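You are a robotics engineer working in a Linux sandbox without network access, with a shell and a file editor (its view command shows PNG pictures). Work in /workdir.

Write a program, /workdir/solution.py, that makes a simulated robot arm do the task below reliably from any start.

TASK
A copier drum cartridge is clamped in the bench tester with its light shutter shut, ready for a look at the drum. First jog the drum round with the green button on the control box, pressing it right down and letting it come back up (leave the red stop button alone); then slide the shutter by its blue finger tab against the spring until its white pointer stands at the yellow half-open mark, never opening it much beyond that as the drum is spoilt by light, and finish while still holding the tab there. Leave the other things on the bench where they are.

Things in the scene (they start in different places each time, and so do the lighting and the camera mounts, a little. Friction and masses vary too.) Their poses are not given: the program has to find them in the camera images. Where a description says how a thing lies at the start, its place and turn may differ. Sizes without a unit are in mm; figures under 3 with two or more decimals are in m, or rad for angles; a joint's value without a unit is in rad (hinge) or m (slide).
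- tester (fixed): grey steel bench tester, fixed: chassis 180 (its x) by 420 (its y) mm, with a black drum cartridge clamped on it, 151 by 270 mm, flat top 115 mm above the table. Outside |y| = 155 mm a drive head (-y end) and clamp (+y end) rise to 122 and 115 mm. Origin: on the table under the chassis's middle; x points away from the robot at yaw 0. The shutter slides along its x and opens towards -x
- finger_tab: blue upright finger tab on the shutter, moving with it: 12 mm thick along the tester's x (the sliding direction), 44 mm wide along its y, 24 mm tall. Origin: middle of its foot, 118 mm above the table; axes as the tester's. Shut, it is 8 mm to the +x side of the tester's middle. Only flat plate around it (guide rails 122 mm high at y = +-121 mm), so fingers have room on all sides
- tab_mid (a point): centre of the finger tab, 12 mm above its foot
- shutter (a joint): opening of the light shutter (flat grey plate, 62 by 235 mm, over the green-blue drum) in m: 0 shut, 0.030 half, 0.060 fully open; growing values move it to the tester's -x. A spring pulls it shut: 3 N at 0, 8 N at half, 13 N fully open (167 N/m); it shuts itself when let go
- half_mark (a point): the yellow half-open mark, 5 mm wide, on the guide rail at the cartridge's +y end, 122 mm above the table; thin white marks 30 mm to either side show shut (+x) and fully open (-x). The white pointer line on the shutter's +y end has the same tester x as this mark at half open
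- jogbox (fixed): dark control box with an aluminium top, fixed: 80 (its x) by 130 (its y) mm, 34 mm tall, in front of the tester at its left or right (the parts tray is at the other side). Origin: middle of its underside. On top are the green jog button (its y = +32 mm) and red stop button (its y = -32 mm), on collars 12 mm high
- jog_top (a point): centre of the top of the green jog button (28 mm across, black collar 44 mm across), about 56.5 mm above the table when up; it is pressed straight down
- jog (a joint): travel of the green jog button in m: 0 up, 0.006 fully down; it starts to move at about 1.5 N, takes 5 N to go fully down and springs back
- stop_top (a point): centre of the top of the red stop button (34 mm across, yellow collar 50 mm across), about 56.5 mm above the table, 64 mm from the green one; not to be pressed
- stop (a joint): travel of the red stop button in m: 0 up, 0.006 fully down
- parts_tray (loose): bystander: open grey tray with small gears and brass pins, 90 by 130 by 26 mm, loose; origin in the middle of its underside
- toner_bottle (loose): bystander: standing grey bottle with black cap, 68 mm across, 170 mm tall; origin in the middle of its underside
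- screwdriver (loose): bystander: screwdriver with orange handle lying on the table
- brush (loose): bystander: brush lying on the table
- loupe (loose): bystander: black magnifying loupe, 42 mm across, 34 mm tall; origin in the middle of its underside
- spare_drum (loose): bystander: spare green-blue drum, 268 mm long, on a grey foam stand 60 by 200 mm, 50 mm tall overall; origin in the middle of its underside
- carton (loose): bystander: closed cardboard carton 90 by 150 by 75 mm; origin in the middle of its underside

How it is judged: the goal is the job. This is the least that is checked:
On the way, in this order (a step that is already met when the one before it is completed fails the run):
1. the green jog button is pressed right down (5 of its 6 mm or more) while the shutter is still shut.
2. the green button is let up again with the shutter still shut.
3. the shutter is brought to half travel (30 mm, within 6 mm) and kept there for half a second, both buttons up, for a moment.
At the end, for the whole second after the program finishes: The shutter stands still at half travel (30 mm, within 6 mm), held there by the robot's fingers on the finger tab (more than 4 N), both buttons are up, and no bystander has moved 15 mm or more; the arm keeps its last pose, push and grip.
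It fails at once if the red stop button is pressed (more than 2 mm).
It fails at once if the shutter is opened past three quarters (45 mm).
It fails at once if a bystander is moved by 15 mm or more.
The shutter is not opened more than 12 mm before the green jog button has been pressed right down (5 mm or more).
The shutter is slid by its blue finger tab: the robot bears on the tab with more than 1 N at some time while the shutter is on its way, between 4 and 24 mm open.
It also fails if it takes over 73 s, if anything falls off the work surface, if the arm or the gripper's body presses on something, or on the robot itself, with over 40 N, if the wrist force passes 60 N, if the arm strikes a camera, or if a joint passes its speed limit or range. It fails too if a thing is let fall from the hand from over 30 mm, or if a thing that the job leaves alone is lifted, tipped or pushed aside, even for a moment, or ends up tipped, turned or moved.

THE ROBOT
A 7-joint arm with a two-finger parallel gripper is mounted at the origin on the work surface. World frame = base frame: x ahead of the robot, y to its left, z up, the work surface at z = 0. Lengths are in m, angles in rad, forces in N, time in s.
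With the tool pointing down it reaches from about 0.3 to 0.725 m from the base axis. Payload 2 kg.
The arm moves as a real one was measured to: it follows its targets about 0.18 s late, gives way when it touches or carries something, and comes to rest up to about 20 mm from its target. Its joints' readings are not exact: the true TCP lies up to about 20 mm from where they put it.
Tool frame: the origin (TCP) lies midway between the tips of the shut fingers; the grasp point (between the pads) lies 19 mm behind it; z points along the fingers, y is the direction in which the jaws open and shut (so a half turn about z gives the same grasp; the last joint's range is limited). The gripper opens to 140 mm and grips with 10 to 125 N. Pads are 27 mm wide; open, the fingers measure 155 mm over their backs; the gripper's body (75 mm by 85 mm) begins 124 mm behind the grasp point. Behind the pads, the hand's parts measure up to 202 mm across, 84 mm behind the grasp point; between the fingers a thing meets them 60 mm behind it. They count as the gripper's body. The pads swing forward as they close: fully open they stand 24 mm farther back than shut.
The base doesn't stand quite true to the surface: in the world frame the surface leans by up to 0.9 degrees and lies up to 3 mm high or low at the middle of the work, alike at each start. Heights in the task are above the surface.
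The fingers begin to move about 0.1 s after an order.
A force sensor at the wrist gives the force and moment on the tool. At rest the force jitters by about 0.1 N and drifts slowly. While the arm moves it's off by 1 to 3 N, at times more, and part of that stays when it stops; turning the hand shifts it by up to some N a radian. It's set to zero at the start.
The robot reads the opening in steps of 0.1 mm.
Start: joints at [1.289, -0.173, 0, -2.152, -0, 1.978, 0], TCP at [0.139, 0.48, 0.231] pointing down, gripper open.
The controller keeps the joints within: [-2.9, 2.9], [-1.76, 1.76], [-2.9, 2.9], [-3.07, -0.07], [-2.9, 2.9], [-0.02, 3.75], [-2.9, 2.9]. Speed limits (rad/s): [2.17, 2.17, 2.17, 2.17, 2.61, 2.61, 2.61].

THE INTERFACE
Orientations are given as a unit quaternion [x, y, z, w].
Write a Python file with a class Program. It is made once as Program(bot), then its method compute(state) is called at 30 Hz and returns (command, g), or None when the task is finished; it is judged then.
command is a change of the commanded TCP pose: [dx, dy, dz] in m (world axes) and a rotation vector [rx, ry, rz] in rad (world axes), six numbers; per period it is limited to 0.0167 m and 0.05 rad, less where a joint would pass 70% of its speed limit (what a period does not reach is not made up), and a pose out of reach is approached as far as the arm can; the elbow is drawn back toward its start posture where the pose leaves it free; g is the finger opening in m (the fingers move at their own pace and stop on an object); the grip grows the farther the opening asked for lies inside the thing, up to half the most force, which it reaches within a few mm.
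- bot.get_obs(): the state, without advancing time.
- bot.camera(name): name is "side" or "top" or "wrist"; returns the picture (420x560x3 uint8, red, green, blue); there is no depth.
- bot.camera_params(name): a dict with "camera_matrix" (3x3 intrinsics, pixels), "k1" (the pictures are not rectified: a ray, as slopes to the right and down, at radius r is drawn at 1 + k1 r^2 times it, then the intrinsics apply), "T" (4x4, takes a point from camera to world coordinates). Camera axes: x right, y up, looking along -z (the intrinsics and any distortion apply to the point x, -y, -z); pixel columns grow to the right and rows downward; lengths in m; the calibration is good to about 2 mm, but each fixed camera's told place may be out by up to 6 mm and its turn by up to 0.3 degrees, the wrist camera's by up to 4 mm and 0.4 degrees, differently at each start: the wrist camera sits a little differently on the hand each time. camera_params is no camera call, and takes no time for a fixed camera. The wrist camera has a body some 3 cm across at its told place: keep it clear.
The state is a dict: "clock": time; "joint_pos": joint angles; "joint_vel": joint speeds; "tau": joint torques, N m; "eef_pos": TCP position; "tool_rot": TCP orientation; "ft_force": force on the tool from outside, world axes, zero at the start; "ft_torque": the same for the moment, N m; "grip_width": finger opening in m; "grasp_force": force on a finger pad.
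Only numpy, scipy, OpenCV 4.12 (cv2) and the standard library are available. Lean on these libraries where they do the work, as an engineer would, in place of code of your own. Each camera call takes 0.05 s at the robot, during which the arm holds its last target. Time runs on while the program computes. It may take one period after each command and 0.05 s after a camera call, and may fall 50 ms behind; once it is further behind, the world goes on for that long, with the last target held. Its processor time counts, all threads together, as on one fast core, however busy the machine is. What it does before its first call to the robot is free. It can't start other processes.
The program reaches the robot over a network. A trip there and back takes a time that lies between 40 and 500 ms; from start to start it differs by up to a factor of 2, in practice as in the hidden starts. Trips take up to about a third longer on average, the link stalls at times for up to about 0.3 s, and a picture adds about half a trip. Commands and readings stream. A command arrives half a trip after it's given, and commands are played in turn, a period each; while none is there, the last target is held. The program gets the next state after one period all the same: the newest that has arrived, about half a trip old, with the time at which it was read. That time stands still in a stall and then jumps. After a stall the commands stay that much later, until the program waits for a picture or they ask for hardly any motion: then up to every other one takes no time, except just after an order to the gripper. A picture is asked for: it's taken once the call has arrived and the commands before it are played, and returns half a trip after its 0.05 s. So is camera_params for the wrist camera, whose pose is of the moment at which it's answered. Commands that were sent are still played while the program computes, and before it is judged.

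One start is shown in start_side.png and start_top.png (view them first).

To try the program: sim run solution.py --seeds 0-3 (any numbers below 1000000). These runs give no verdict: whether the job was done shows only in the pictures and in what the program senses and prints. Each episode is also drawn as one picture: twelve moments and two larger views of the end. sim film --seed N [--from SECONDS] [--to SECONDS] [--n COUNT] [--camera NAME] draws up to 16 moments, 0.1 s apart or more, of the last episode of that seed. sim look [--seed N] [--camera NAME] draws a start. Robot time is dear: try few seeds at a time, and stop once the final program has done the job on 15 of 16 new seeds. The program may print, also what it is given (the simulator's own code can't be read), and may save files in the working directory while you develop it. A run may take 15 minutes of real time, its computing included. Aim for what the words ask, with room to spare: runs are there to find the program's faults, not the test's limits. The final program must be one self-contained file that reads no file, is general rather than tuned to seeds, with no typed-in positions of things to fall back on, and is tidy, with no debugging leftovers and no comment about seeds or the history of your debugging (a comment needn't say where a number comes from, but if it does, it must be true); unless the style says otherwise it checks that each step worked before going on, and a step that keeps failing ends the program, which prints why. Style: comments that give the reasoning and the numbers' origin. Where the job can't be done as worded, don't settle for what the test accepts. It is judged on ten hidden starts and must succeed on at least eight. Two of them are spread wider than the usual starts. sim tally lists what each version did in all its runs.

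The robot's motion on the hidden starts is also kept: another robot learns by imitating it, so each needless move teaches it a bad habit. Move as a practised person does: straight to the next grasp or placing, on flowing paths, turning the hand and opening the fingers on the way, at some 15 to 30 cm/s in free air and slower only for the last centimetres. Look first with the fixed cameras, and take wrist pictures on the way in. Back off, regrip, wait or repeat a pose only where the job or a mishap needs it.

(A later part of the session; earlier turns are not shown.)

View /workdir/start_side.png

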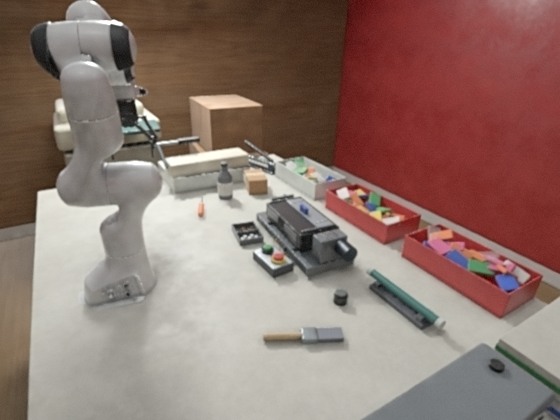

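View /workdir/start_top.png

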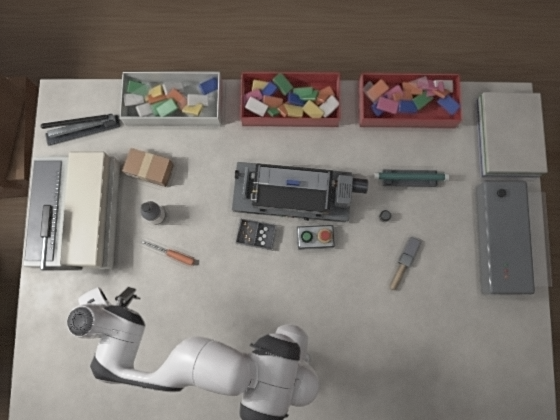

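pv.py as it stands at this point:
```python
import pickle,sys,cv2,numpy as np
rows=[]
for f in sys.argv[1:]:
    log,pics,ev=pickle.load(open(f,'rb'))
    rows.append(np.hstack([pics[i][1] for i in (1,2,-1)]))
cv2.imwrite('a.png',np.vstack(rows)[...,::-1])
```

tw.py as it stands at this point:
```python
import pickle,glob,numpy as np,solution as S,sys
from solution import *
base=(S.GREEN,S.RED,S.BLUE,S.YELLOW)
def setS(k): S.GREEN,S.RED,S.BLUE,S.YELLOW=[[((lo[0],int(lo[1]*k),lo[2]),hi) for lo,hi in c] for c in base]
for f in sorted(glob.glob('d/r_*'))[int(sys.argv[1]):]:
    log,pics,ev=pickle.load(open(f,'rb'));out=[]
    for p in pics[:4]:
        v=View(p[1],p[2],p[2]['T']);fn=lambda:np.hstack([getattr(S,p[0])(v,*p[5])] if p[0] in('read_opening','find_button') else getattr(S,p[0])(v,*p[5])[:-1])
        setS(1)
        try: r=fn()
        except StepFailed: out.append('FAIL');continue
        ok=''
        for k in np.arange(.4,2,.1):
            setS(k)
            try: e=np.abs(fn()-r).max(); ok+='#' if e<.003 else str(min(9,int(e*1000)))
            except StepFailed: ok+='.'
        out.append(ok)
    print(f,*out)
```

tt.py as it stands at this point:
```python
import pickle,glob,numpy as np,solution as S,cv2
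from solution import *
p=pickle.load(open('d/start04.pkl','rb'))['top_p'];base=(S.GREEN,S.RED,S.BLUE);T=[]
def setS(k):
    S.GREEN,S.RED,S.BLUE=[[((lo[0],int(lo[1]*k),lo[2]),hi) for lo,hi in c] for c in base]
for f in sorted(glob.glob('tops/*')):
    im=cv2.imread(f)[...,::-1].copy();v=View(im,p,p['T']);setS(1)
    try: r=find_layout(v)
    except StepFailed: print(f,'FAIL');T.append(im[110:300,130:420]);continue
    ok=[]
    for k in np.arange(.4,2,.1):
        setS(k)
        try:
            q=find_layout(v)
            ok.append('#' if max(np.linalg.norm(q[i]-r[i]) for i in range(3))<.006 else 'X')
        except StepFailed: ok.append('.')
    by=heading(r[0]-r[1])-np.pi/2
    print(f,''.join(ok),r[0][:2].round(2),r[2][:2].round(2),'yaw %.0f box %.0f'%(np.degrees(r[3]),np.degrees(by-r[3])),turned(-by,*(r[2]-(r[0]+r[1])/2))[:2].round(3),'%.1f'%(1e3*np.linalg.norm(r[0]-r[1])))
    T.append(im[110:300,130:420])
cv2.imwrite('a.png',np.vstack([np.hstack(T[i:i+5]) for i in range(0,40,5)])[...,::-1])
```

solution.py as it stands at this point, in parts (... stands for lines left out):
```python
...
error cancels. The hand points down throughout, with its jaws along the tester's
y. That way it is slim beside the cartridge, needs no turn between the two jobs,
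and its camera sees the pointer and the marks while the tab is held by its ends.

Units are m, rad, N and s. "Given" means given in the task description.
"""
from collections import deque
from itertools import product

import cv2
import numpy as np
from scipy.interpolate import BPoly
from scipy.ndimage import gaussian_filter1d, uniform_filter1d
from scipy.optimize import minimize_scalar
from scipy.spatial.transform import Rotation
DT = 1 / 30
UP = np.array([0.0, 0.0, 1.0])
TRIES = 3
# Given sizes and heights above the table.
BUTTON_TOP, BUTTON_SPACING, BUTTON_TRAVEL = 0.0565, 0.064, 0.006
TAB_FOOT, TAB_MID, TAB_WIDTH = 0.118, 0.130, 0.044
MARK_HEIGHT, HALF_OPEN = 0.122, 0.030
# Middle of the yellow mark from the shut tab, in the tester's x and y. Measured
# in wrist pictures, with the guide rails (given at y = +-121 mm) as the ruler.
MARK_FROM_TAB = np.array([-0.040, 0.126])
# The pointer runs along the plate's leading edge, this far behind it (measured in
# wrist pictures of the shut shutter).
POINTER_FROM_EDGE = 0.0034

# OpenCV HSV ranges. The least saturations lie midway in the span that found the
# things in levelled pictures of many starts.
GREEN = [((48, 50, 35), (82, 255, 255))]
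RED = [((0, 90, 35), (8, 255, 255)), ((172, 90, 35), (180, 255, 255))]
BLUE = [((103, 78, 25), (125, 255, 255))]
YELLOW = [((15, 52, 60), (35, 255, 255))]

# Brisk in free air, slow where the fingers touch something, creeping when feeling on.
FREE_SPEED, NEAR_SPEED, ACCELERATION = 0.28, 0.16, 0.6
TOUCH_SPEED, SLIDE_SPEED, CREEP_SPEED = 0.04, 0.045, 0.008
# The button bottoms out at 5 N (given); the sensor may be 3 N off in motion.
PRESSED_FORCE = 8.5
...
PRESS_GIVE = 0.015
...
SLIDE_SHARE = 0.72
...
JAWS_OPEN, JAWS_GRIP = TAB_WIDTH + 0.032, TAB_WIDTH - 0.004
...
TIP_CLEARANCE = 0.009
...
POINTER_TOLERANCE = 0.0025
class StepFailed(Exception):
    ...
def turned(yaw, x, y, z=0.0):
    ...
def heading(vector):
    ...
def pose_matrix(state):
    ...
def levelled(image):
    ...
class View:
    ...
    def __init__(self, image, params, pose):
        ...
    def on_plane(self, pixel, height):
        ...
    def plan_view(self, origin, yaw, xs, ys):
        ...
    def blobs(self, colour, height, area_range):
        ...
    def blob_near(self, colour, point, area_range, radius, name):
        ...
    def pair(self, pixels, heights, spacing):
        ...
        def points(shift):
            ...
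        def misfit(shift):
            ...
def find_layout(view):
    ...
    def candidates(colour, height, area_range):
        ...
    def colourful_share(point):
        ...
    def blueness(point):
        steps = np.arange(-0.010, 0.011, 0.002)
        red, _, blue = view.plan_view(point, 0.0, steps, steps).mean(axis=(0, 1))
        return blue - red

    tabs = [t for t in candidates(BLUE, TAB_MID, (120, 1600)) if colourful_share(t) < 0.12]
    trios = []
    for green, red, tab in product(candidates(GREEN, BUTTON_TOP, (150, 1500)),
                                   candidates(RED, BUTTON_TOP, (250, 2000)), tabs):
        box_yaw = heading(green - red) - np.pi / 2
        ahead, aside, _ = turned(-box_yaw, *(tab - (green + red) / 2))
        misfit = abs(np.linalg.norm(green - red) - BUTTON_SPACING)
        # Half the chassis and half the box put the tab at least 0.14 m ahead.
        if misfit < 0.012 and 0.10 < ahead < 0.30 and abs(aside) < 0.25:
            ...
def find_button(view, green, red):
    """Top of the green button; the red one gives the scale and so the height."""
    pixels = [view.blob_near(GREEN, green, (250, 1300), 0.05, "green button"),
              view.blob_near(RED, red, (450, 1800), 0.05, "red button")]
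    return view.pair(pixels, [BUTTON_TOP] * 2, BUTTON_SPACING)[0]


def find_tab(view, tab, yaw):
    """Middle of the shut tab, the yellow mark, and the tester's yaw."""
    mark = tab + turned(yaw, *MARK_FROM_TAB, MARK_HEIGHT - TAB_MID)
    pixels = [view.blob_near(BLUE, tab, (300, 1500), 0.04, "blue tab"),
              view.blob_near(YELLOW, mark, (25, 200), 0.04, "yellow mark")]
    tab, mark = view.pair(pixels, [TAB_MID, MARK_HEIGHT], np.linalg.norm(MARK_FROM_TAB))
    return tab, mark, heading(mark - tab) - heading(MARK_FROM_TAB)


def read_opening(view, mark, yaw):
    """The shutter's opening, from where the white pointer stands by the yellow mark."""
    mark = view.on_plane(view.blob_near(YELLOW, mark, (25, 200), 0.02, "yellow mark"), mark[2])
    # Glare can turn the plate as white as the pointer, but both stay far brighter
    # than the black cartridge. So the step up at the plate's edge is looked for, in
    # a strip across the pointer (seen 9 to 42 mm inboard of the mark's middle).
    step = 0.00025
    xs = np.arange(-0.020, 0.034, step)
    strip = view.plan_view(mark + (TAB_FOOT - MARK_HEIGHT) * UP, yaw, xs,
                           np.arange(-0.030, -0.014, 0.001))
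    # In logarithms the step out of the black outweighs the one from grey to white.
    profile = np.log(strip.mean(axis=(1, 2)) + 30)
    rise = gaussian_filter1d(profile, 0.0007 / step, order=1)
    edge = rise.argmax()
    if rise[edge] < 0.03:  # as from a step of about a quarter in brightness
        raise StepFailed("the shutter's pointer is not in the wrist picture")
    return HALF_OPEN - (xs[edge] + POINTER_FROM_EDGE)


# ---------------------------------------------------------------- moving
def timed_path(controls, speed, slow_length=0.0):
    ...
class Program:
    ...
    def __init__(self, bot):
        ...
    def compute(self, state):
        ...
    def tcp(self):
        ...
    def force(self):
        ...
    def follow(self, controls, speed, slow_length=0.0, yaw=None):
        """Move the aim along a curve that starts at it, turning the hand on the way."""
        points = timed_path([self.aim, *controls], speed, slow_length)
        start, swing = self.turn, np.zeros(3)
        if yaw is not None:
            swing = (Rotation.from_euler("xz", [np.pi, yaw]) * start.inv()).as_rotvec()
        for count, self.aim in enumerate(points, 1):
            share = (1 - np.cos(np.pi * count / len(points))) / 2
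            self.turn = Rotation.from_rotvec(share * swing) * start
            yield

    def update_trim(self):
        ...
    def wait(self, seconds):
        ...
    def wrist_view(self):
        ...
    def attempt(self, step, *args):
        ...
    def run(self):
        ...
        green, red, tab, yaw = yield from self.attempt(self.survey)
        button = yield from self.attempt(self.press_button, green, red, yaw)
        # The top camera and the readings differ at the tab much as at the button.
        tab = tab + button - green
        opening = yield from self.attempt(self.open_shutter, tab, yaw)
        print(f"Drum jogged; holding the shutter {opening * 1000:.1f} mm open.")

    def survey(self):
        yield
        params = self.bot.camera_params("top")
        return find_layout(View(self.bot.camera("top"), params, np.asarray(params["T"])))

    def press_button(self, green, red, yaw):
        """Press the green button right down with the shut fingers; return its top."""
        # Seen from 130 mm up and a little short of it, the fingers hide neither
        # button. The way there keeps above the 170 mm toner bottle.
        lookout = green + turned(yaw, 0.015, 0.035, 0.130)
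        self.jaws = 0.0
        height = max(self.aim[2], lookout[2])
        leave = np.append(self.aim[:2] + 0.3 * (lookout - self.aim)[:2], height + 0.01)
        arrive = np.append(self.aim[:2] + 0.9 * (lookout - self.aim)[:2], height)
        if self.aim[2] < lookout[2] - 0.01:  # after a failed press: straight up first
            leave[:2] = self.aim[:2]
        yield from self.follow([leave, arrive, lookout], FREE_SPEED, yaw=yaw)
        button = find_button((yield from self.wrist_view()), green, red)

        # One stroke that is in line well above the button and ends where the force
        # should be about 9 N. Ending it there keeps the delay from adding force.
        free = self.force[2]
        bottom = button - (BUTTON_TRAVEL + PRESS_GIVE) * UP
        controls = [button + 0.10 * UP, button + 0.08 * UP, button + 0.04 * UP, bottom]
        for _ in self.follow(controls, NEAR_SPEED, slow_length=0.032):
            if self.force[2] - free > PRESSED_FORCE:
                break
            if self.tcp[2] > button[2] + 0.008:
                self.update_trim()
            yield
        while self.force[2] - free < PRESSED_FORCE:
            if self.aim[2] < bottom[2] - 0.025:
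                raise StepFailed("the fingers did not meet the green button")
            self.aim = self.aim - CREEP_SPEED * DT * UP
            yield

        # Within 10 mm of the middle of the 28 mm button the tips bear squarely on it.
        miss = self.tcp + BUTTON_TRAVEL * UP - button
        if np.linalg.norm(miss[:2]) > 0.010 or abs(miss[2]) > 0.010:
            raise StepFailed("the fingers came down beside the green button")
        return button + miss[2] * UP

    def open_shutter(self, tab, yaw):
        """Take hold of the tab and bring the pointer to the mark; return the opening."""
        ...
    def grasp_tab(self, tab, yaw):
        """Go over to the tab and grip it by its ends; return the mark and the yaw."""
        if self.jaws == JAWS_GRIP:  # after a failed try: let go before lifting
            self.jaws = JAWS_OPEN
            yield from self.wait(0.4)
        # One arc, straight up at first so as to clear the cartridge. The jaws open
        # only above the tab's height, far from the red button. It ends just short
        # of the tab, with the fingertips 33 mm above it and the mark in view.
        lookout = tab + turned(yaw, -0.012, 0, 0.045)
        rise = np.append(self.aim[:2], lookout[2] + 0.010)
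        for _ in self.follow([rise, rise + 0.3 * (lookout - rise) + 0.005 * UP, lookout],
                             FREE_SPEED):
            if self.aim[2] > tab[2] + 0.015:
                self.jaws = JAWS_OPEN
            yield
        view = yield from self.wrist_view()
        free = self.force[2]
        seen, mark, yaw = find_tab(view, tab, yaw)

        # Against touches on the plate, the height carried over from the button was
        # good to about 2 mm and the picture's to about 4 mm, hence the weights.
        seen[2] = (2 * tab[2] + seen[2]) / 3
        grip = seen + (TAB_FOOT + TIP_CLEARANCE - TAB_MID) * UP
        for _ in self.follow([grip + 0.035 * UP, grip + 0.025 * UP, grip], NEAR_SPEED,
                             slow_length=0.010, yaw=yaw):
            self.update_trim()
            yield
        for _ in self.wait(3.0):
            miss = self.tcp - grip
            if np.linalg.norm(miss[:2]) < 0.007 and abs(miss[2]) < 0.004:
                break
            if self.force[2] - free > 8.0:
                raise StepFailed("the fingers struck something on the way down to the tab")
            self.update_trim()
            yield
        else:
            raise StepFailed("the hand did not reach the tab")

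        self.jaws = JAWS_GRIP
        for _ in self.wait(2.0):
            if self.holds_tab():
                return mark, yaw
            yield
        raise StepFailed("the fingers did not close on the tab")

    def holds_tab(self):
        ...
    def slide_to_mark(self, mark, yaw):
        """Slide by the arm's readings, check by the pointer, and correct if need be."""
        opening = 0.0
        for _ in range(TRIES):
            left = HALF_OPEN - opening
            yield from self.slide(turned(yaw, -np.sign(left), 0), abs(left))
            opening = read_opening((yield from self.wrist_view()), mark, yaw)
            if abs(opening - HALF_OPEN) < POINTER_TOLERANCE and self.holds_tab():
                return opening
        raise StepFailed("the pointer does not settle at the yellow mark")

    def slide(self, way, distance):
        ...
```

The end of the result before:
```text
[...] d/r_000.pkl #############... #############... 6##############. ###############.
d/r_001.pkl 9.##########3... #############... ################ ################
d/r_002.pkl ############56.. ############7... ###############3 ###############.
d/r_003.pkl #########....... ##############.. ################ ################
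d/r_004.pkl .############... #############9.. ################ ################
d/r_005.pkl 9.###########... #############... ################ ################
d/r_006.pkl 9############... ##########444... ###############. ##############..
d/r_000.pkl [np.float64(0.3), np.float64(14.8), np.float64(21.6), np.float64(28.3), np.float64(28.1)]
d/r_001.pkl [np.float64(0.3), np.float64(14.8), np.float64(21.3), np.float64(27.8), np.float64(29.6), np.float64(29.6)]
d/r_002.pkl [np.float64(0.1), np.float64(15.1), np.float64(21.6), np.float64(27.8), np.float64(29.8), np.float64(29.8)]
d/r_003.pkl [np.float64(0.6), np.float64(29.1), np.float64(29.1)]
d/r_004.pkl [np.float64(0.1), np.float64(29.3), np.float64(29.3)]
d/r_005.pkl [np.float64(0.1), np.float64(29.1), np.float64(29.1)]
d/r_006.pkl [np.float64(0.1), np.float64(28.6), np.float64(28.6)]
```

```bash
cd /workdir; sed -i 's/if misfit < 0.012 and/if misfit < 0.015 and/' solution.py; cat solution.py wrap.py > dev.py; for s in 120 122 123 138; do sim run dev.py --seeds $s-$s | grep -v '^1 run'; done; python3 pv.py d/r_00[7-9].pkl d/r_010.pkl
```

View /workdir/a.png

```text
seed 120: ran (17.39 s)
  peaks (forces smoothed over 0.04 s; joint_speed as a share of its limit): {'wrist_N': 15.61, 'joint_speed': 0.39}
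  printed:
      0.2 find_layout [array([556.1,  44.7,  56.5]), array([547.2, -23.8,  56.5]), array([ 705.1, -108.2,  130. ]), np.float64(-98.2)] tcp [139.  480.1 229. ] F [-0.1 -0.1 -0. ]
      4.1 find_button [array([562.5,  44.1,  61.8])] tcp [567.8  74.3 183.4] F [ 0.2 -0.3  0.1]
      8.9 find_tab [array([ 709.2, -109.9,  135.8]), array([684.2,  19.9, 127.8]), np.float64(-117.3)] tcp [ 703.8 -105.7  176.5] F [0.2 0.  0.1]
     14.3 read_opening [np.float64(30.3)] tcp [ 674.3 -105.1  131.1] F [ 8.5 -1.4 -0.8]
    Drum jogged; holding the shutter 30.3 mm open.
    end 14.2667
     15.4 read_opening [np.float64(30.3)] tcp [ 674.3 -105.1  131.1] F [ 8.5 -1.4 -0.8]
    press miss [ 0.2 -0.4  0.4] Fmax 15.2 trip 0.33
    grip miss [-4.   0.6 -1.4] travel max 31.2 end 31.2 [ 0  0  0  0  0  3  8 15 20 24 26 27 28 30 31 31 31 31 31]
    d/r_007.pkl grip 0.041676 43.952450109645724
seed 120 drawn, picture: /workdir/pics/film_22_120.png
seed 122: ran (17.17 s)
  peaks (forces smoothed over 0.04 s; joint_speed as a share of its limit): {'wrist_N': 17.84, 'joint_speed': 0.24}
  printed:
      0.2 find_layout [array([529.8,  99.2,  56.5]), array([493.7,  47.9,  56.5]), array([607.8, -91.1, 130. ]), np.float64(-470.8)] tcp [139.  480.1 229. ] F [ 0.   0.  -0.1]
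      4.1 find_button [array([551.4,  97.3,  56.2])] tcp [552.8 119.  183.4] F [-0.1 -0.  -0.1]
      8.7 find_tab [array([625.1, -97.1, 134.4]), array([651.4,  32.5, 126.4]), np.float64(-507.5)] tcp [622.2 -86.2 177.1] F [-0.1  0.  -0. ]
     14.0 read_opening [np.float64(30.1)] tcp [595.5 -81.6 131.4] F [ 7.  -5.1 -0.3]
    Drum jogged; holding the shutter 30.1 mm open.
    end 14.0167
     15.2 read_opening [np.float64(30.1)] tcp [595.5 -81.6 131.4] F [ 6.8 -5.  -0.2]
    press miss [ 0.7 -0.4  6.2] Fmax 17.2 trip 0.38
    grip miss [-2.1 -1.2 -1. ] travel max 31.3 end 31.3 [ 0  0  0  0  1  6 12 17 22 26 27 28 30 31 31 31 31 31]
    d/r_008.pkl grip 0.041676 43.820831179618835
seed 122 drawn, picture: /workdir/pics/film_23_122.png
seed 123: ran (18.41 s)
  peaks (forces smoothed over 0.04 s; joint_speed as a share of its limit): {'wrist_N': 15.01, 'joint_speed': 0.35}
  printed:
      0.2 find_layout [array([ 397. , -179.9,   56.5]), array([ 364.7, -238.8,   56.5]), array([ 563.8, -195.9,  130. ]), np.float64(-421.9)] tcp [139.  480.1 229. ] F [-0.  -0.1 -0. ]
      4.7 find_button [array([ 394.7, -195.4,   58.2])] tcp [ 417.2 -153.1  184.6] F [ 0.3 -0.2 -0.2]
      9.5 find_tab [array([ 562.1, -214.1,  136.6]), array([580. , -83.1, 128.6]), np.float64(-442.7)] tcp [ 556.  -210.3  172.6] F [ 0.2 -0.3 -0.4]
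     15.2 read_opening [np.float64(29.6)] tcp [ 531.5 -197.6  131.6] F [ 7.4 -4.8 -1.7]
    Drum jogged; holding the shutter 29.6 mm open.
    end 15.2167
     16.4 read_opening [np.float64(29.6)] tcp [ 531.5 -197.6  131.6] F [ 7.4 -4.8 -1.7]
    press miss [0.2 0.6 2.1] Fmax 14.9 trip 0.40
    grip miss [-3.7  1.7 -0.1] travel max 31.1 end 31.1 [ 0  0  0  0  1  4  9 14 19 23 26 27 28 29 31 31 31 31 31]
    d/r_009.pkl grip 0.041538 43.08947318990249
seed 123 drawn, picture: /workdir/pics/film_24_123.png
seed 138: ran (18.41 s)
  peaks (forces smoothed over 0.04 s; joint_speed as a share of its limit): {'wrist_N': 15.48, 'joint_speed': 0.46}
  printed:
      0.2 find_layout [array([529.6, -16.1,  56.5]), array([524.1, -83.3,  56.5]), array([700.8,  43.8, 130. ]), np.float64(7.3)] tcp [139.  480.1 229. ] F [-0.1 -0.1 -0.1]
      4.6 find_button [array([537.2, -31.9,  63.3])] tcp [537.   16.1 183.9] F [-0.1 -0.4 -0. ]
      9.6 find_tab [array([707.6,  28.6, 137.8]), array([669.8, 155.3, 129.8]), np.float64(-17.3)] tcp [702.4  30.1 175.2] F [-0.1 -0.2 -0.2]
     15.2 read_opening [np.float64(30.6)] tcp [671.9  35.6 132.3] F [ 8.5  0.5 -0.8]
    Drum jogged; holding the shutter 30.6 mm open.
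    end 15.1833
     16.4 read_opening [np.float64(30.6)] tcp [671.9  35.6 132.3] F [ 8.6  0.6 -0.9]
    press miss [ 0.9  1.1 -1.7] Fmax 14.8 trip 0.39
    grip miss [-4.4  6.5 -0.8] travel max 31.4 end 31.4 [ 0  0  0  0  0  0  6 11 16 21 27 28 29 31 31 31 31 31]
    d/r_010.pkl grip 0.041538 43.81968073950702
seed 138 drawn, picture: /workdir/pics/film_25_138.png
```

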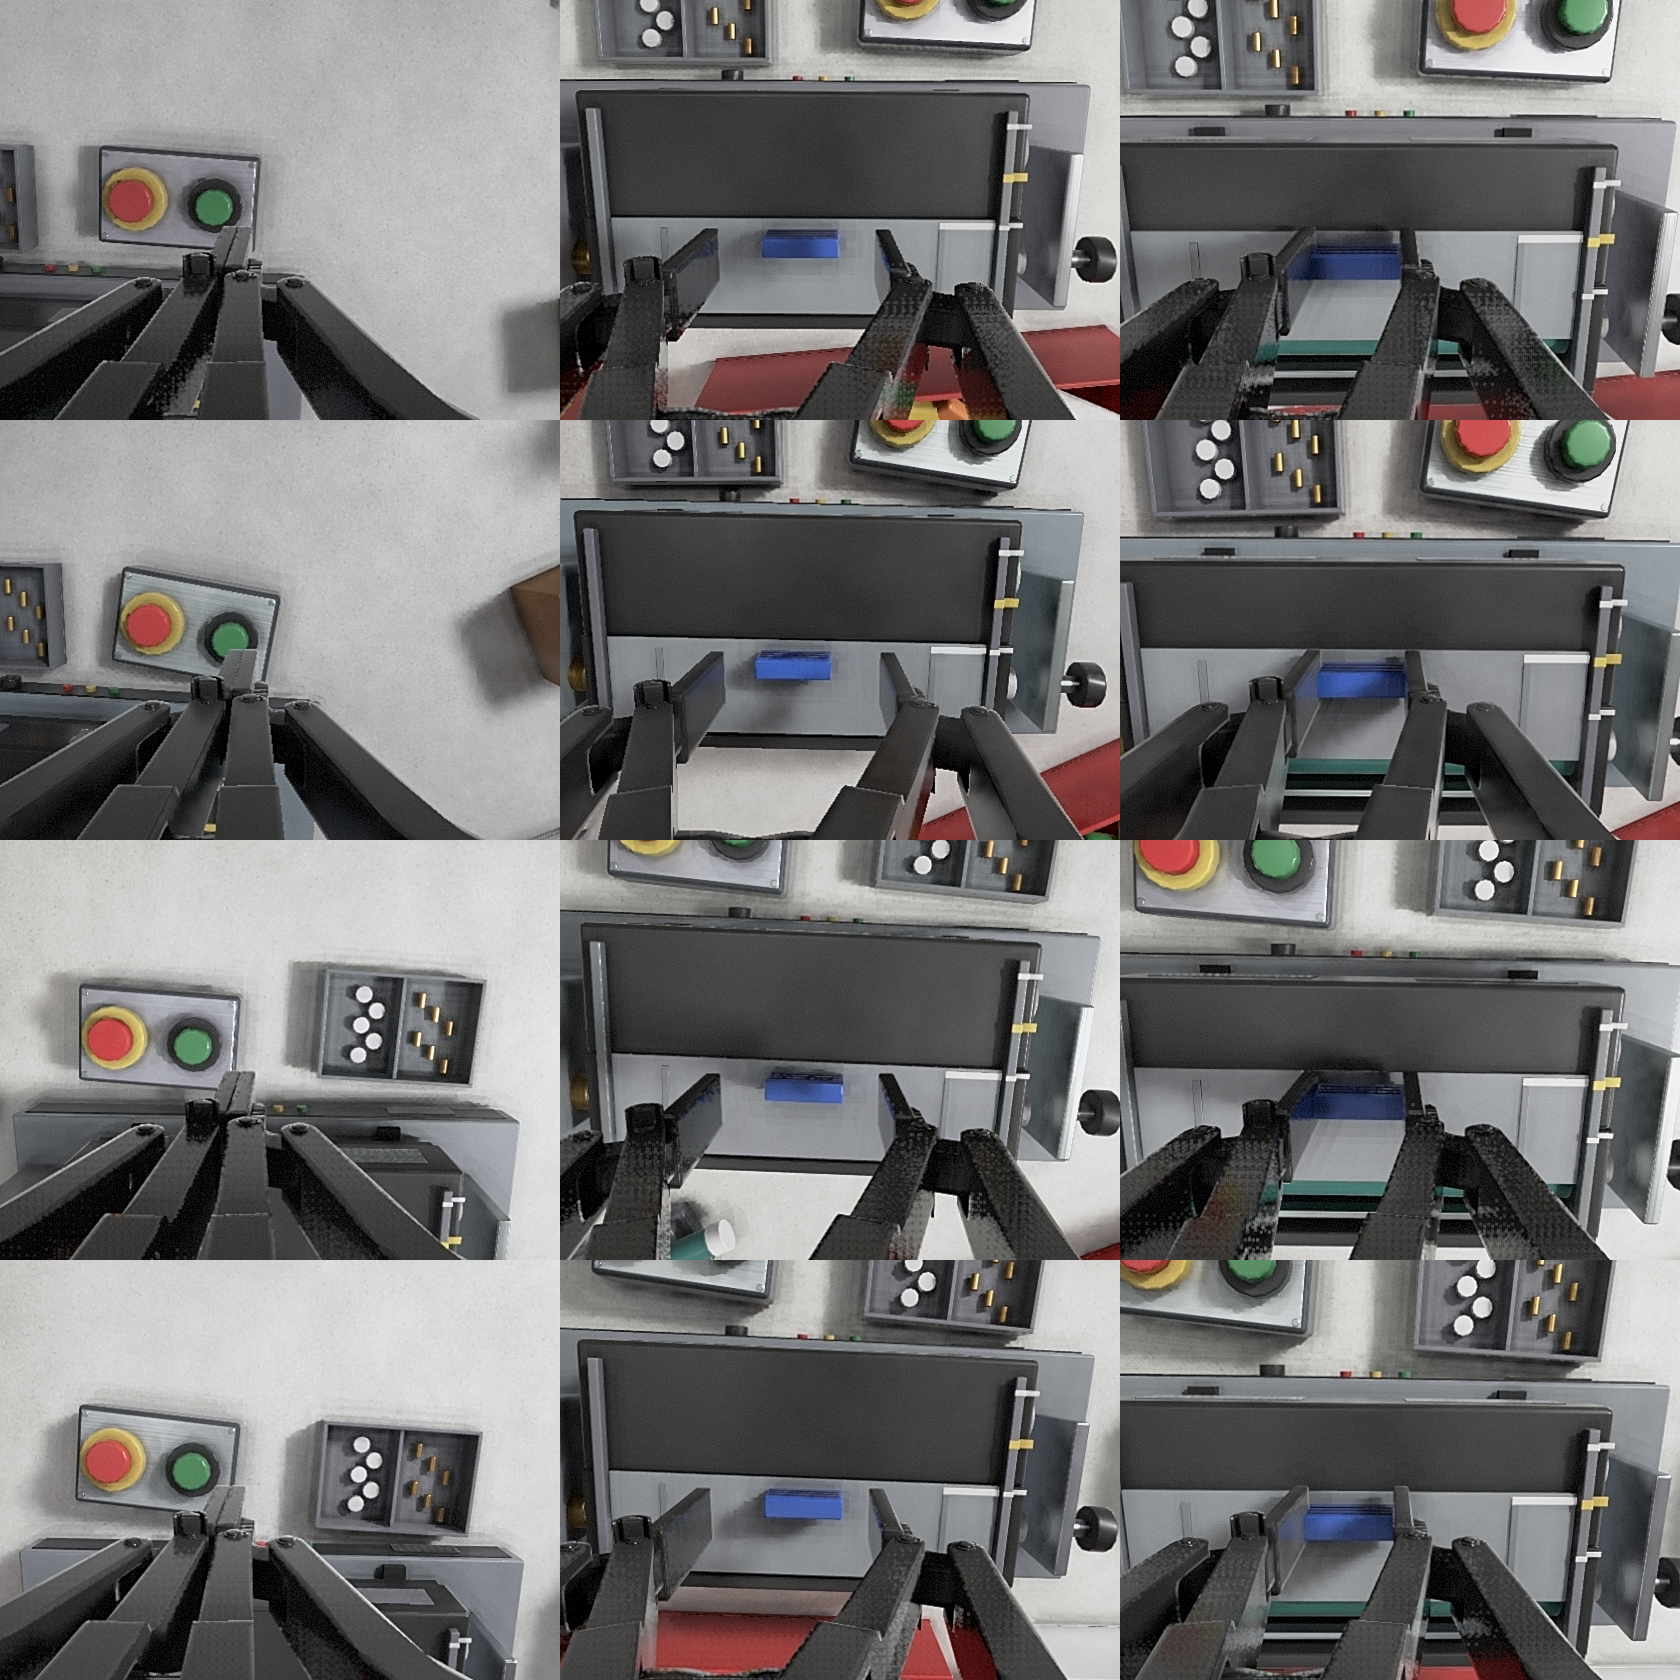

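```bash
cd /workdir; python3 - <<'E'
s=open('solution.py').read()
def rep(a,b):
    global s
    assert s.count(a)==1,(s.count(a),a); s=s.replace(a,b)
rep("turned(yaw, 0.015, 0.035, 0.130)","turned(yaw, 0.022, 0.042, 0.130)")
rep("""        # Seen from 130 mm up and a little short of it, the fingers hide neither
        # button. The way there keeps above the 170 mm toner bottle.""","""        # From 130 mm up and a little off to the side the hand comes from, the fingers
        # hide neither button. The way there keeps above the 170 mm toner bottle.""")
rep("""        # Within 10 mm of the middle of the 28 mm button the tips bear squarely on it.
""","""        # Within 10 mm of the middle of the 28 mm button the tips bear squarely on it.
        # On the box's top they would have stopped 16 mm lower.
""")
rep("abs(miss[2]) > 0.010","abs(miss[2]) > 0.013")
rep("""        for count, self.aim in enumerate(points, 1):
""","""        for count, point in enumerate(points, 1):
            self.aim = point
""")
rep("""    def survey(self):
        yield
""","""    def survey(self):
        yield  # like every step, a generator; this one needs no motion
""")
rep('''"""Press the green button right down with the shut fingers; return its top."""''','''"""Press the green button right down with the shut fingers; return its top.

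        The arc over to the tab, which follows at once, lets it come back up.
        """''')
rep("""        free = self.force[2]
        seen, mark""","""        free = self.force[2]
        seen, mark""")
open('solution.py','w').write(s)
E
cat solution.py > fault.py; cat >> fault.py <<'E'

_ro=read_opening; _n=[0]
def read_opening(*a):
    _n[0]+=1; r=_ro(*a); print('true reading',round(r*1e3,1))
    if _n[0]==1: raise StepFailed('injected')
    return r
_pb=Program.press_button; _k=[0]
def pb(s,*a):
    r=yield from _pb(s,*a); _k[0]+=1
    if _k[0]==1: raise StepFailed('injected press')
    return r
Program.press_button=pb
_sl=Program.slide; _j=[0]
def sl(s,way,d):
    _j[0]+=1; print('slide',round(d*1e3,1),s.state['clock'])
    yield from _sl(s,way,d+(.005 if _j[0]==2 else 0))
Program.slide=sl
E
sim run fault.py --seeds 8-8
```

```text
seed 8: ran (32.02 s)
  peaks (forces smoothed over 0.04 s; joint_speed as a share of its limit): {'wrist_N': 14.28, 'joint_speed': 0.4}
  printed:
    Trying again: injected press.
    slide 30.0 14.9917
    true reading 29.8
    Trying again: injected.
    slide 30.0 24.3917
    true reading 35.6
    slide 5.6 27.825
    true reading 27.6
    Drum jogged; holding the shutter 27.6 mm open.
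seed 8 drawn, picture: /workdir/pics/film_26_8.png
1 run
```

```bash
cd /workdir; sim run solution.py --seeds 2000-2007
```

```text
seed 2000: ran (15.97 s)
  peaks (forces smoothed over 0.04 s; joint_speed as a share of its limit): {'wrist_N': 16.01, 'joint_speed': 0.32}
  printed:
    Drum jogged; holding the shutter 31.1 mm open.
seed 2001: ran (15.72 s)
  peaks (forces smoothed over 0.04 s; joint_speed as a share of its limit): {'wrist_N': 13.33, 'joint_speed': 0.26}
  printed:
    Drum jogged; holding the shutter 31.1 mm open.
seed 2002: ran (34.3 s)
  peaks (forces smoothed over 0.04 s; joint_speed as a share of its limit): {'wrist_N': 15.14, 'joint_speed': 0.38}
  printed:
    Trying again: the yellow mark is not in the wrist picture.
    Trying again: the yellow mark is not in the wrist picture.
    Stopped: the yellow mark is not in the wrist picture, after 3 tries.
seed 2003: ran (15.15 s)
  peaks (forces smoothed over 0.04 s; joint_speed as a share of its limit): {'wrist_N': 17.14, 'joint_speed': 0.36}
  printed:
    Drum jogged; holding the shutter 29.8 mm open.
seed 2004: ran (15.31 s)
  peaks (forces smoothed over 0.04 s; joint_speed as a share of its limit): {'wrist_N': 14.26, 'joint_speed': 0.38}
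  printed:
    Drum jogged; holding the shutter 29.8 mm open.
seed 2005: ran (14.77 s)
  peaks (forces smoothed over 0.04 s; joint_speed as a share of its limit): {'wrist_N': 14.42, 'joint_speed': 0.38}
  printed:
    Drum jogged; holding the shutter 29.1 mm open.
seed 2006: ran (15.19 s)
  peaks (forces smoothed over 0.04 s; joint_speed as a share of its limit): {'wrist_N': 15.01, 'joint_speed': 0.25}
  printed:
    Drum jogged; holding the shutter 29.8 mm open.
seed 2007: ran (14.4 s)
  peaks (forces smoothed over 0.04 s; joint_speed as a share of its limit): {'wrist_N': 16.36, 'joint_speed': 0.3}
  printed:
    Drum jogged; holding the shutter 29.8 mm open.
seed 2000 drawn, picture: /workdir/pics/film_34_2000.png
seed 2001 drawn, picture: /workdir/pics/film_34_2001.png
seed 2002 drawn, picture: /workdir/pics/film_34_2002.png
seed 2003 drawn, picture: /workdir/pics/film_34_2003.png
seed 2004 drawn, picture: /workdir/pics/film_34_2004.png
seed 2005 drawn, picture: /workdir/pics/film_34_2005.png
seed 2006 drawn, picture: /workdir/pics/film_34_2006.png
seed 2007 drawn, picture: /workdir/pics/film_34_2007.png
8 run
```

```bash
cd /workdir; cat solution.py wrap.py | sed 's/^TRIES = 3/TRIES = 1/' > dev.py; sim run dev.py --seeds 2002-2002; python3 - <<'E'
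import pickle,glob,cv2,numpy as np
from solution import *
f=sorted(glob.glob('d/r_*'))[-1];log,pics,ev=pickle.load(open(f,'rb'))
ims=[p[1] for p in pics[2:5]]
cv2.imwrite('a.png',np.vstack([np.hstack(ims),np.hstack([cv2.resize(i[150:290,380:560],(560,420),interpolation=cv2.INTER_NEAREST) for i in ims])])[...,::-1])
E
```

View /workdir/a.png

```text
seed 2002: ran (18.85 s)
  peaks (forces smoothed over 0.04 s; joint_speed as a share of its limit): {'wrist_N': 15.14, 'joint_speed': 0.38}
  printed:
      0.1 find_layout [array([535.5,  27. ,  56.5]), array([542.6, -38.7,  56.5]), array([670.2, 129.8, 130. ]), np.float64(237.0)] tcp [139.  480.1 229. ] F [-0.  -0.1  0. ]
      4.0 find_button [array([541.9,   7.3,  63.7])] tcp [539.9  69.8 183.8] F [ 0.1 -0.3  0. ]
      8.7 find_tab [array([679.8, 109.5, 138.7]), array([614.6, 224.5, 130.7]), np.float64(207.9)] tcp [670.6 112.5 174.6] F [ 0.  -0.2  0.1]
    Stopped: the yellow mark is not in the wrist picture, after 1 tries.
    end 15.7667
     16.9 read_opening [np.float64(0.3)] tcp [675.8 111.9 133.9] F [-3.6 -0.   2.5]
    press miss [ 0.7  1.1 -1.9] Fmax 14.3 trip 0.28
    grip miss [-3.5  3.2  0.4] travel max 30.7 end -0.2 [ 0  0  0  0  0  4 10 16 21 24 26 28 29 31 31 31 31 29 19]
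    d/r_011.pkl grip 0.041538 43.61796997349302
seed 2002 drawn, picture: /workdir/pics/film_35_2002.png
1 run
```

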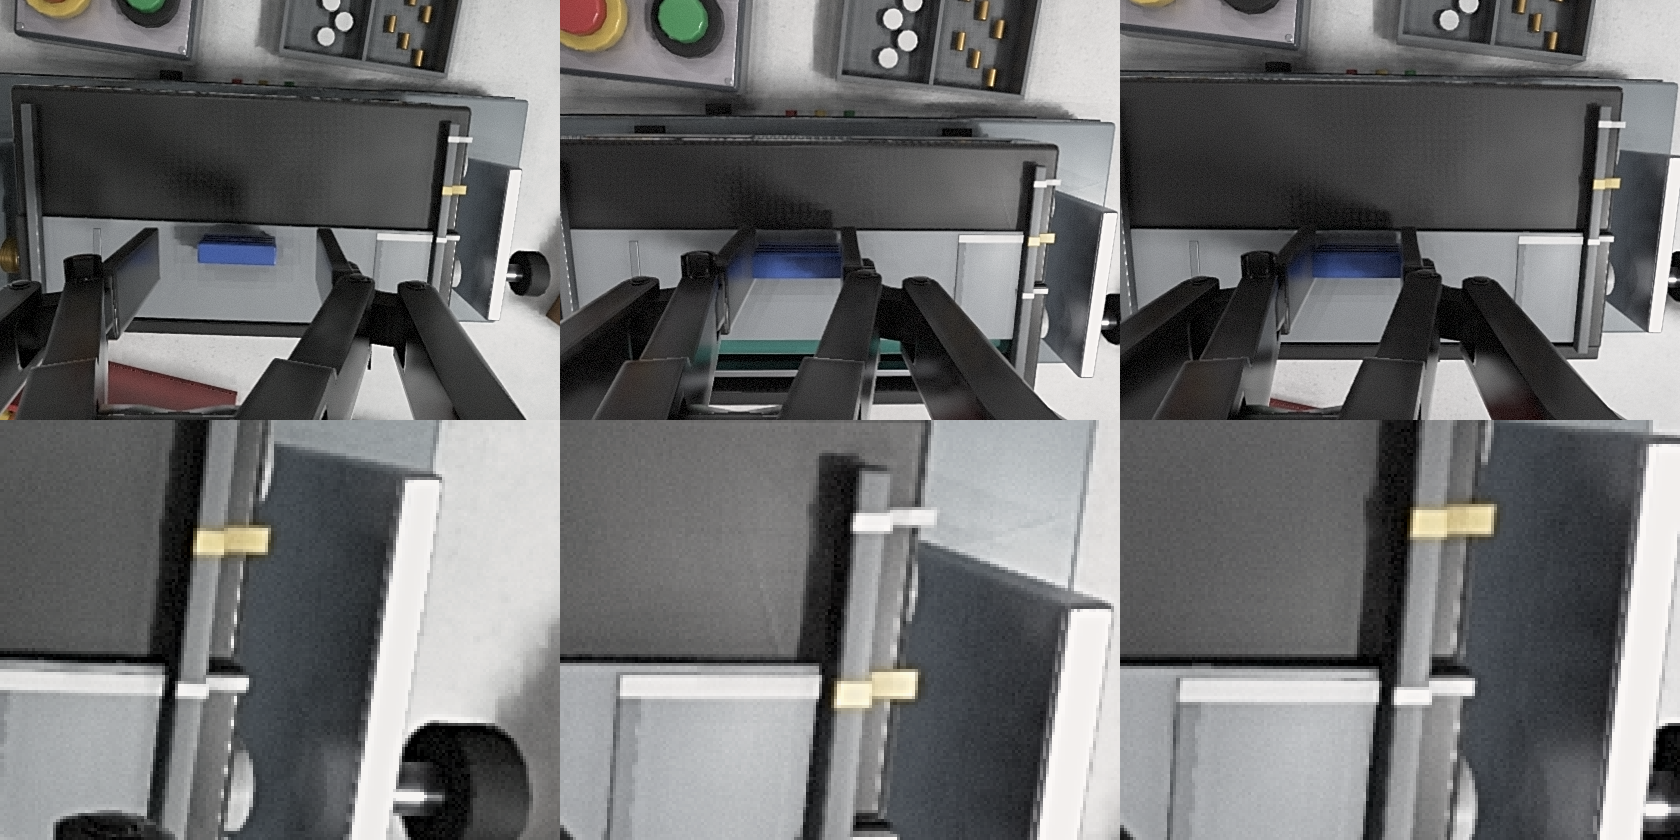

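```bash
cd /workdir; python3 - <<'E'
s=open('solution.py').read()
def rep(a,b):
    global s
    assert s.count(a)==1,(s.count(a),a); s=s.replace(a,b)
rep("YELLOW = [((15, 52, 60), (35, 255, 255))]","YELLOW = [((15, 28, 110), (35, 255, 255))]  # small, flat and bright: glare pales it")
i=s.index("def find_tab");j=s.index("    # Glare can turn the plate")
s=s[:i]+'''def find_tab(view, tab, yaw):
    """Middle of the shut tab, the yellow mark, and the tester's yaw."""
    to_mark = turned(yaw, *MARK_FROM_TAB, MARK_HEIGHT - TAB_MID)
    tab_pixel = view.blob_near(BLUE, tab, (300, 1500), 0.04, "blue tab")
    tab = view.on_plane(tab_pixel, tab[2])
    try:
        mark_pixel = view.blob_near(YELLOW, tab + to_mark, MARK_AREA, 0.02, "yellow mark")
    except StepFailed:
        # Bleached by glare. The height from the button and the top camera's yaw will
        # do, and the mark lies half the travel ahead of the shut pointer.
        mark = tab + to_mark
        return tab, mark - turned(yaw, read_opening(view, mark, yaw), 0), yaw
    tab, mark = view.pair([tab_pixel, mark_pixel], [TAB_MID, MARK_HEIGHT],
                          np.linalg.norm(MARK_FROM_TAB))
    return tab, mark, heading(mark - tab) - heading(MARK_FROM_TAB)


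def read_opening(view, mark, yaw):
    """The shutter's opening, from where the white pointer stands by the yellow mark."""
    # If glare bleaches the mark, its place as found before the grip stands in.
    with suppress(StepFailed):
        mark = view.on_plane(view.blob_near(YELLOW, mark, MARK_AREA, 0.01, "yellow mark"),
                             mark[2])
'''+s[j:]
rep("from itertools","from contextlib import suppress\nfrom itertools")
rep("# The pointer runs along","MARK_AREA = (50, 170)  # mm^2; the whole mark is seen as about 5 by 15 mm\n# The pointer runs along")
open('solution.py','w').write(s)
E
cat > e2.py <<'E'
import pickle,glob,numpy as np,solution as S
from solution import *
np.set_printoptions(precision=1,suppress=True,linewidth=200)
Y=S.YELLOW
for f in sorted(glob.glob('d/r_*')):
    log,pics,ev=pickle.load(open(f,'rb'));V=[View(p[1],p[2],p[2]['T']) for p in pics];o=[]
    for y in (Y,[((15,255,255),(15,255,255))]):
        S.YELLOW=y;t,m,yaw=find_tab(V[2],*pics[2][5]);o.append((t*1e3,round(np.degrees(yaw),1),np.array([1e3*read_opening(v,m,yaw) for v in (V[2],V[3],V[-1])])))
    S.YELLOW=Y;t,m,yaw=find_tab(V[2],*pics[2][5]);A=[]
    for v in V[2:4]:
        a=[k for k in range(20,220,10) if any(np.linalg.norm(v.on_plane(p,m[2])-m)<.01 for p in v.blobs(Y,m[2],(k,k+10)))];A.append(a)
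    S.YELLOW=y; print(f,*o[0],'| no mark',*o[1],'| remembered %.1f'%(1e3*read_opening(V[3],m,yaw)),A);S.YELLOW=Y
E
python3 e2.py; python3 tw.py 0
```

```text
d/r_000.pkl [614.  153.7 135.8] 23.8 [ 0.1 14.8 28.6] | no mark [614.1 153.7 135.4] 24.6 [ 0.1 17.1 30.8] | remembered 17.1 [[80], [80]]
d/r_001.pkl [654.4  39.4 139.2] -21.3 [ 0.6 14.8 29.6] | no mark [655.1  38.8 135.7] -20.4 [ 0.1 17.3 32.6] | remembered 17.8 [[90], [80]]
d/r_002.pkl [695.9 -39.9 135.6] 2.3 [ 0.1 15.1 29.8] | no mark [696.1 -40.  134.6] 4.1 [ 0.1 17.6 32.8] | remembered 17.6 [[90], [80]]
d/r_003.pkl [607.1  34.9 139.6] -1.7 [ 0.6 29.1 29.1] | no mark [607.8  34.5 136.7] -0.2 [ 0.1 30.8 30.8] | remembered 31.6 [[80], [80]]
d/r_004.pkl [679.3  65.7 137.9] 6.8 [ 0.1 29.6 29.6] | no mark [679.9  65.6 135.2] 7.5 [ 0.1 32.3 32.3] | remembered 32.6 [[80], [80]]
d/r_005.pkl [655.7 -33.8 132. ] 2.8 [ 0.1 29.1 29.1] | no mark [655.1 -33.6 134.5] 3.5 [ 0.1 32.1 32.1] | remembered 32.1 [[80], [80]]
d/r_006.pkl [638.  120.3 136.1] -1.0 [ 0.1 29.1 29.1] | no mark [637.6 120.5 137.7] 0.5 [ 0.1 31.1 31.1] | remembered 31.1 [[80], [70]]
d/r_007.pkl [ 709.4 -110.   134.8] -6.7 [ 0.1 30.3 30.3] | no mark [ 709.2 -109.9  135.8] -5.6 [-0.2 33.3 33.3] | remembered 33.3 [[80], [80]]
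d/r_008.pkl [625.6 -97.3 133.4] -29.0 [ 0.3 30.3 30.3] | no mark [624.9 -96.7 136.2] -27.0 [-0.2 31.8 31.8] | remembered 32.1 [[80], [80]]
d/r_009.pkl [ 562.  -214.1  136.8] -25.4 [ 0.1 29.6 29.8] | no mark [ 562.7 -214.7  133.8] -24.2 [-0.2 32.3 32.3] | remembered 32.6 [[80], [80]]
d/r_010.pkl [707.8  28.6 137. ] -1.0 [ 0.3 30.6 30.8] | no mark [708.3  28.5 135.2] 0.4 [ 0.1 33.8 33.8] | remembered 34.1 [[80], [70]]
d/r_011.pkl [679.9 109.5 138.2] 11.9 [-0.2 29.3  0.3] | no mark [680.8 109.5 135.5] 13.6 [-0.2 32.6  1.8] | remembered 32.6 [[80], [70]]
d/r_000.pkl #############... #############... 6##############. ################
d/r_001.pkl 9.##########3... #############... ################ ################
d/r_002.pkl ############56.. ############7... ###############3 ################
d/r_003.pkl #########....... ##############.. ################ ################
d/r_004.pkl .############... #############9.. ################ ################
d/r_005.pkl 9.###########... #############... ################ ################
d/r_006.pkl 9############... ##########444... ###############. ################
d/r_007.pkl ..#############4 ############59.. ################ ################
d/r_008.pkl ..#######....... #############4.. ################ ################
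d/r_009.pkl 9.##########6... ##########33###. ###############. ################
d/r_010.pkl ..#########..... ##########5566.. ################ ################
d/r_011.pkl ##############.. #############... ##############.. ##########333333
```

```bash
cd /workdir; python3 - <<'E'
s=open('solution.py').read()
def rep(a,b):
    global s
    assert s.count(a)==1,(s.count(a),a); s=s.replace(a,b)
rep("""        opening = 0.0
        for _""","""        # Measured: while the arm pulls, fixed things seem to lie 3 mm farther along.
        mark = mark + turned(yaw, -0.003, 0)
        opening = 0.0
        for _""")
rep("GREEN = [((48, 50, 35)","GREEN = [((48, 46, 35)")
rep("The least saturations lie midway in the span that found the\n# things in levelled","The least saturations lie well inside the span that found the\n# things in levelled")
open('solution.py','w').write(s)
E
python3 tt.py | grep -c FAIL; sim run solution.py --seeds 2002-2002; sim run solution.py --seeds 3000-3007 | grep -v drawn
```

```text
0
seed 2002: ran (15.33 s)
  peaks (forces smoothed over 0.04 s; joint_speed as a share of its limit): {'wrist_N': 15.09, 'joint_speed': 0.38}
  printed:
    Drum jogged; holding the shutter 29.3 mm open.
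seed 2002 drawn, picture: /workdir/pics/film_36_2002.png
1 run
seed 3000: ran (14.87 s)
  peaks (forces smoothed over 0.04 s; joint_speed as a share of its limit): {'wrist_N': 16.42, 'joint_speed': 0.3}
  printed:
    Drum jogged; holding the shutter 29.8 mm open.
seed 3001: ran (16.72 s)
  peaks (forces smoothed over 0.04 s; joint_speed as a share of its limit): {'wrist_N': 15.51, 'joint_speed': 0.4}
  printed:
    Drum jogged; holding the shutter 30.3 mm open.
seed 3002: ran (15.85 s)
  peaks (forces smoothed over 0.04 s; joint_speed as a share of its limit): {'wrist_N': 14.27, 'joint_speed': 0.38}
  printed:
    Drum jogged; holding the shutter 29.6 mm open.
seed 3003: ran (15.23 s)
  peaks (forces smoothed over 0.04 s; joint_speed as a share of its limit): {'wrist_N': 16.13, 'joint_speed': 0.43}
  printed:
    Drum jogged; holding the shutter 29.6 mm open.
seed 3004: ran (15.38 s)
  peaks (forces smoothed over 0.04 s; joint_speed as a share of its limit): {'wrist_N': 15.18, 'joint_speed': 0.37}
  printed:
    Drum jogged; holding the shutter 30.6 mm open.
seed 3005: ran (15.26 s)
  peaks (forces smoothed over 0.04 s; joint_speed as a share of its limit): {'wrist_N': 15.95, 'joint_speed': 0.35}
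  printed:
    Drum jogged; holding the shutter 30.1 mm open.
seed 3006: ran (16.1 s)
  peaks (forces smoothed over 0.04 s; joint_speed as a share of its limit): {'wrist_N': 15.06, 'joint_speed': 0.34}
  printed:
    Drum jogged; holding the shutter 30.6 mm open.
seed 3007: ran (14.75 s)
  peaks (forces smoothed over 0.04 s; joint_speed as a share of its limit): {'wrist_N': 14.15, 'joint_speed': 0.35}
  printed:
    Drum jogged; holding the shutter 29.8 mm open.
8 run
```

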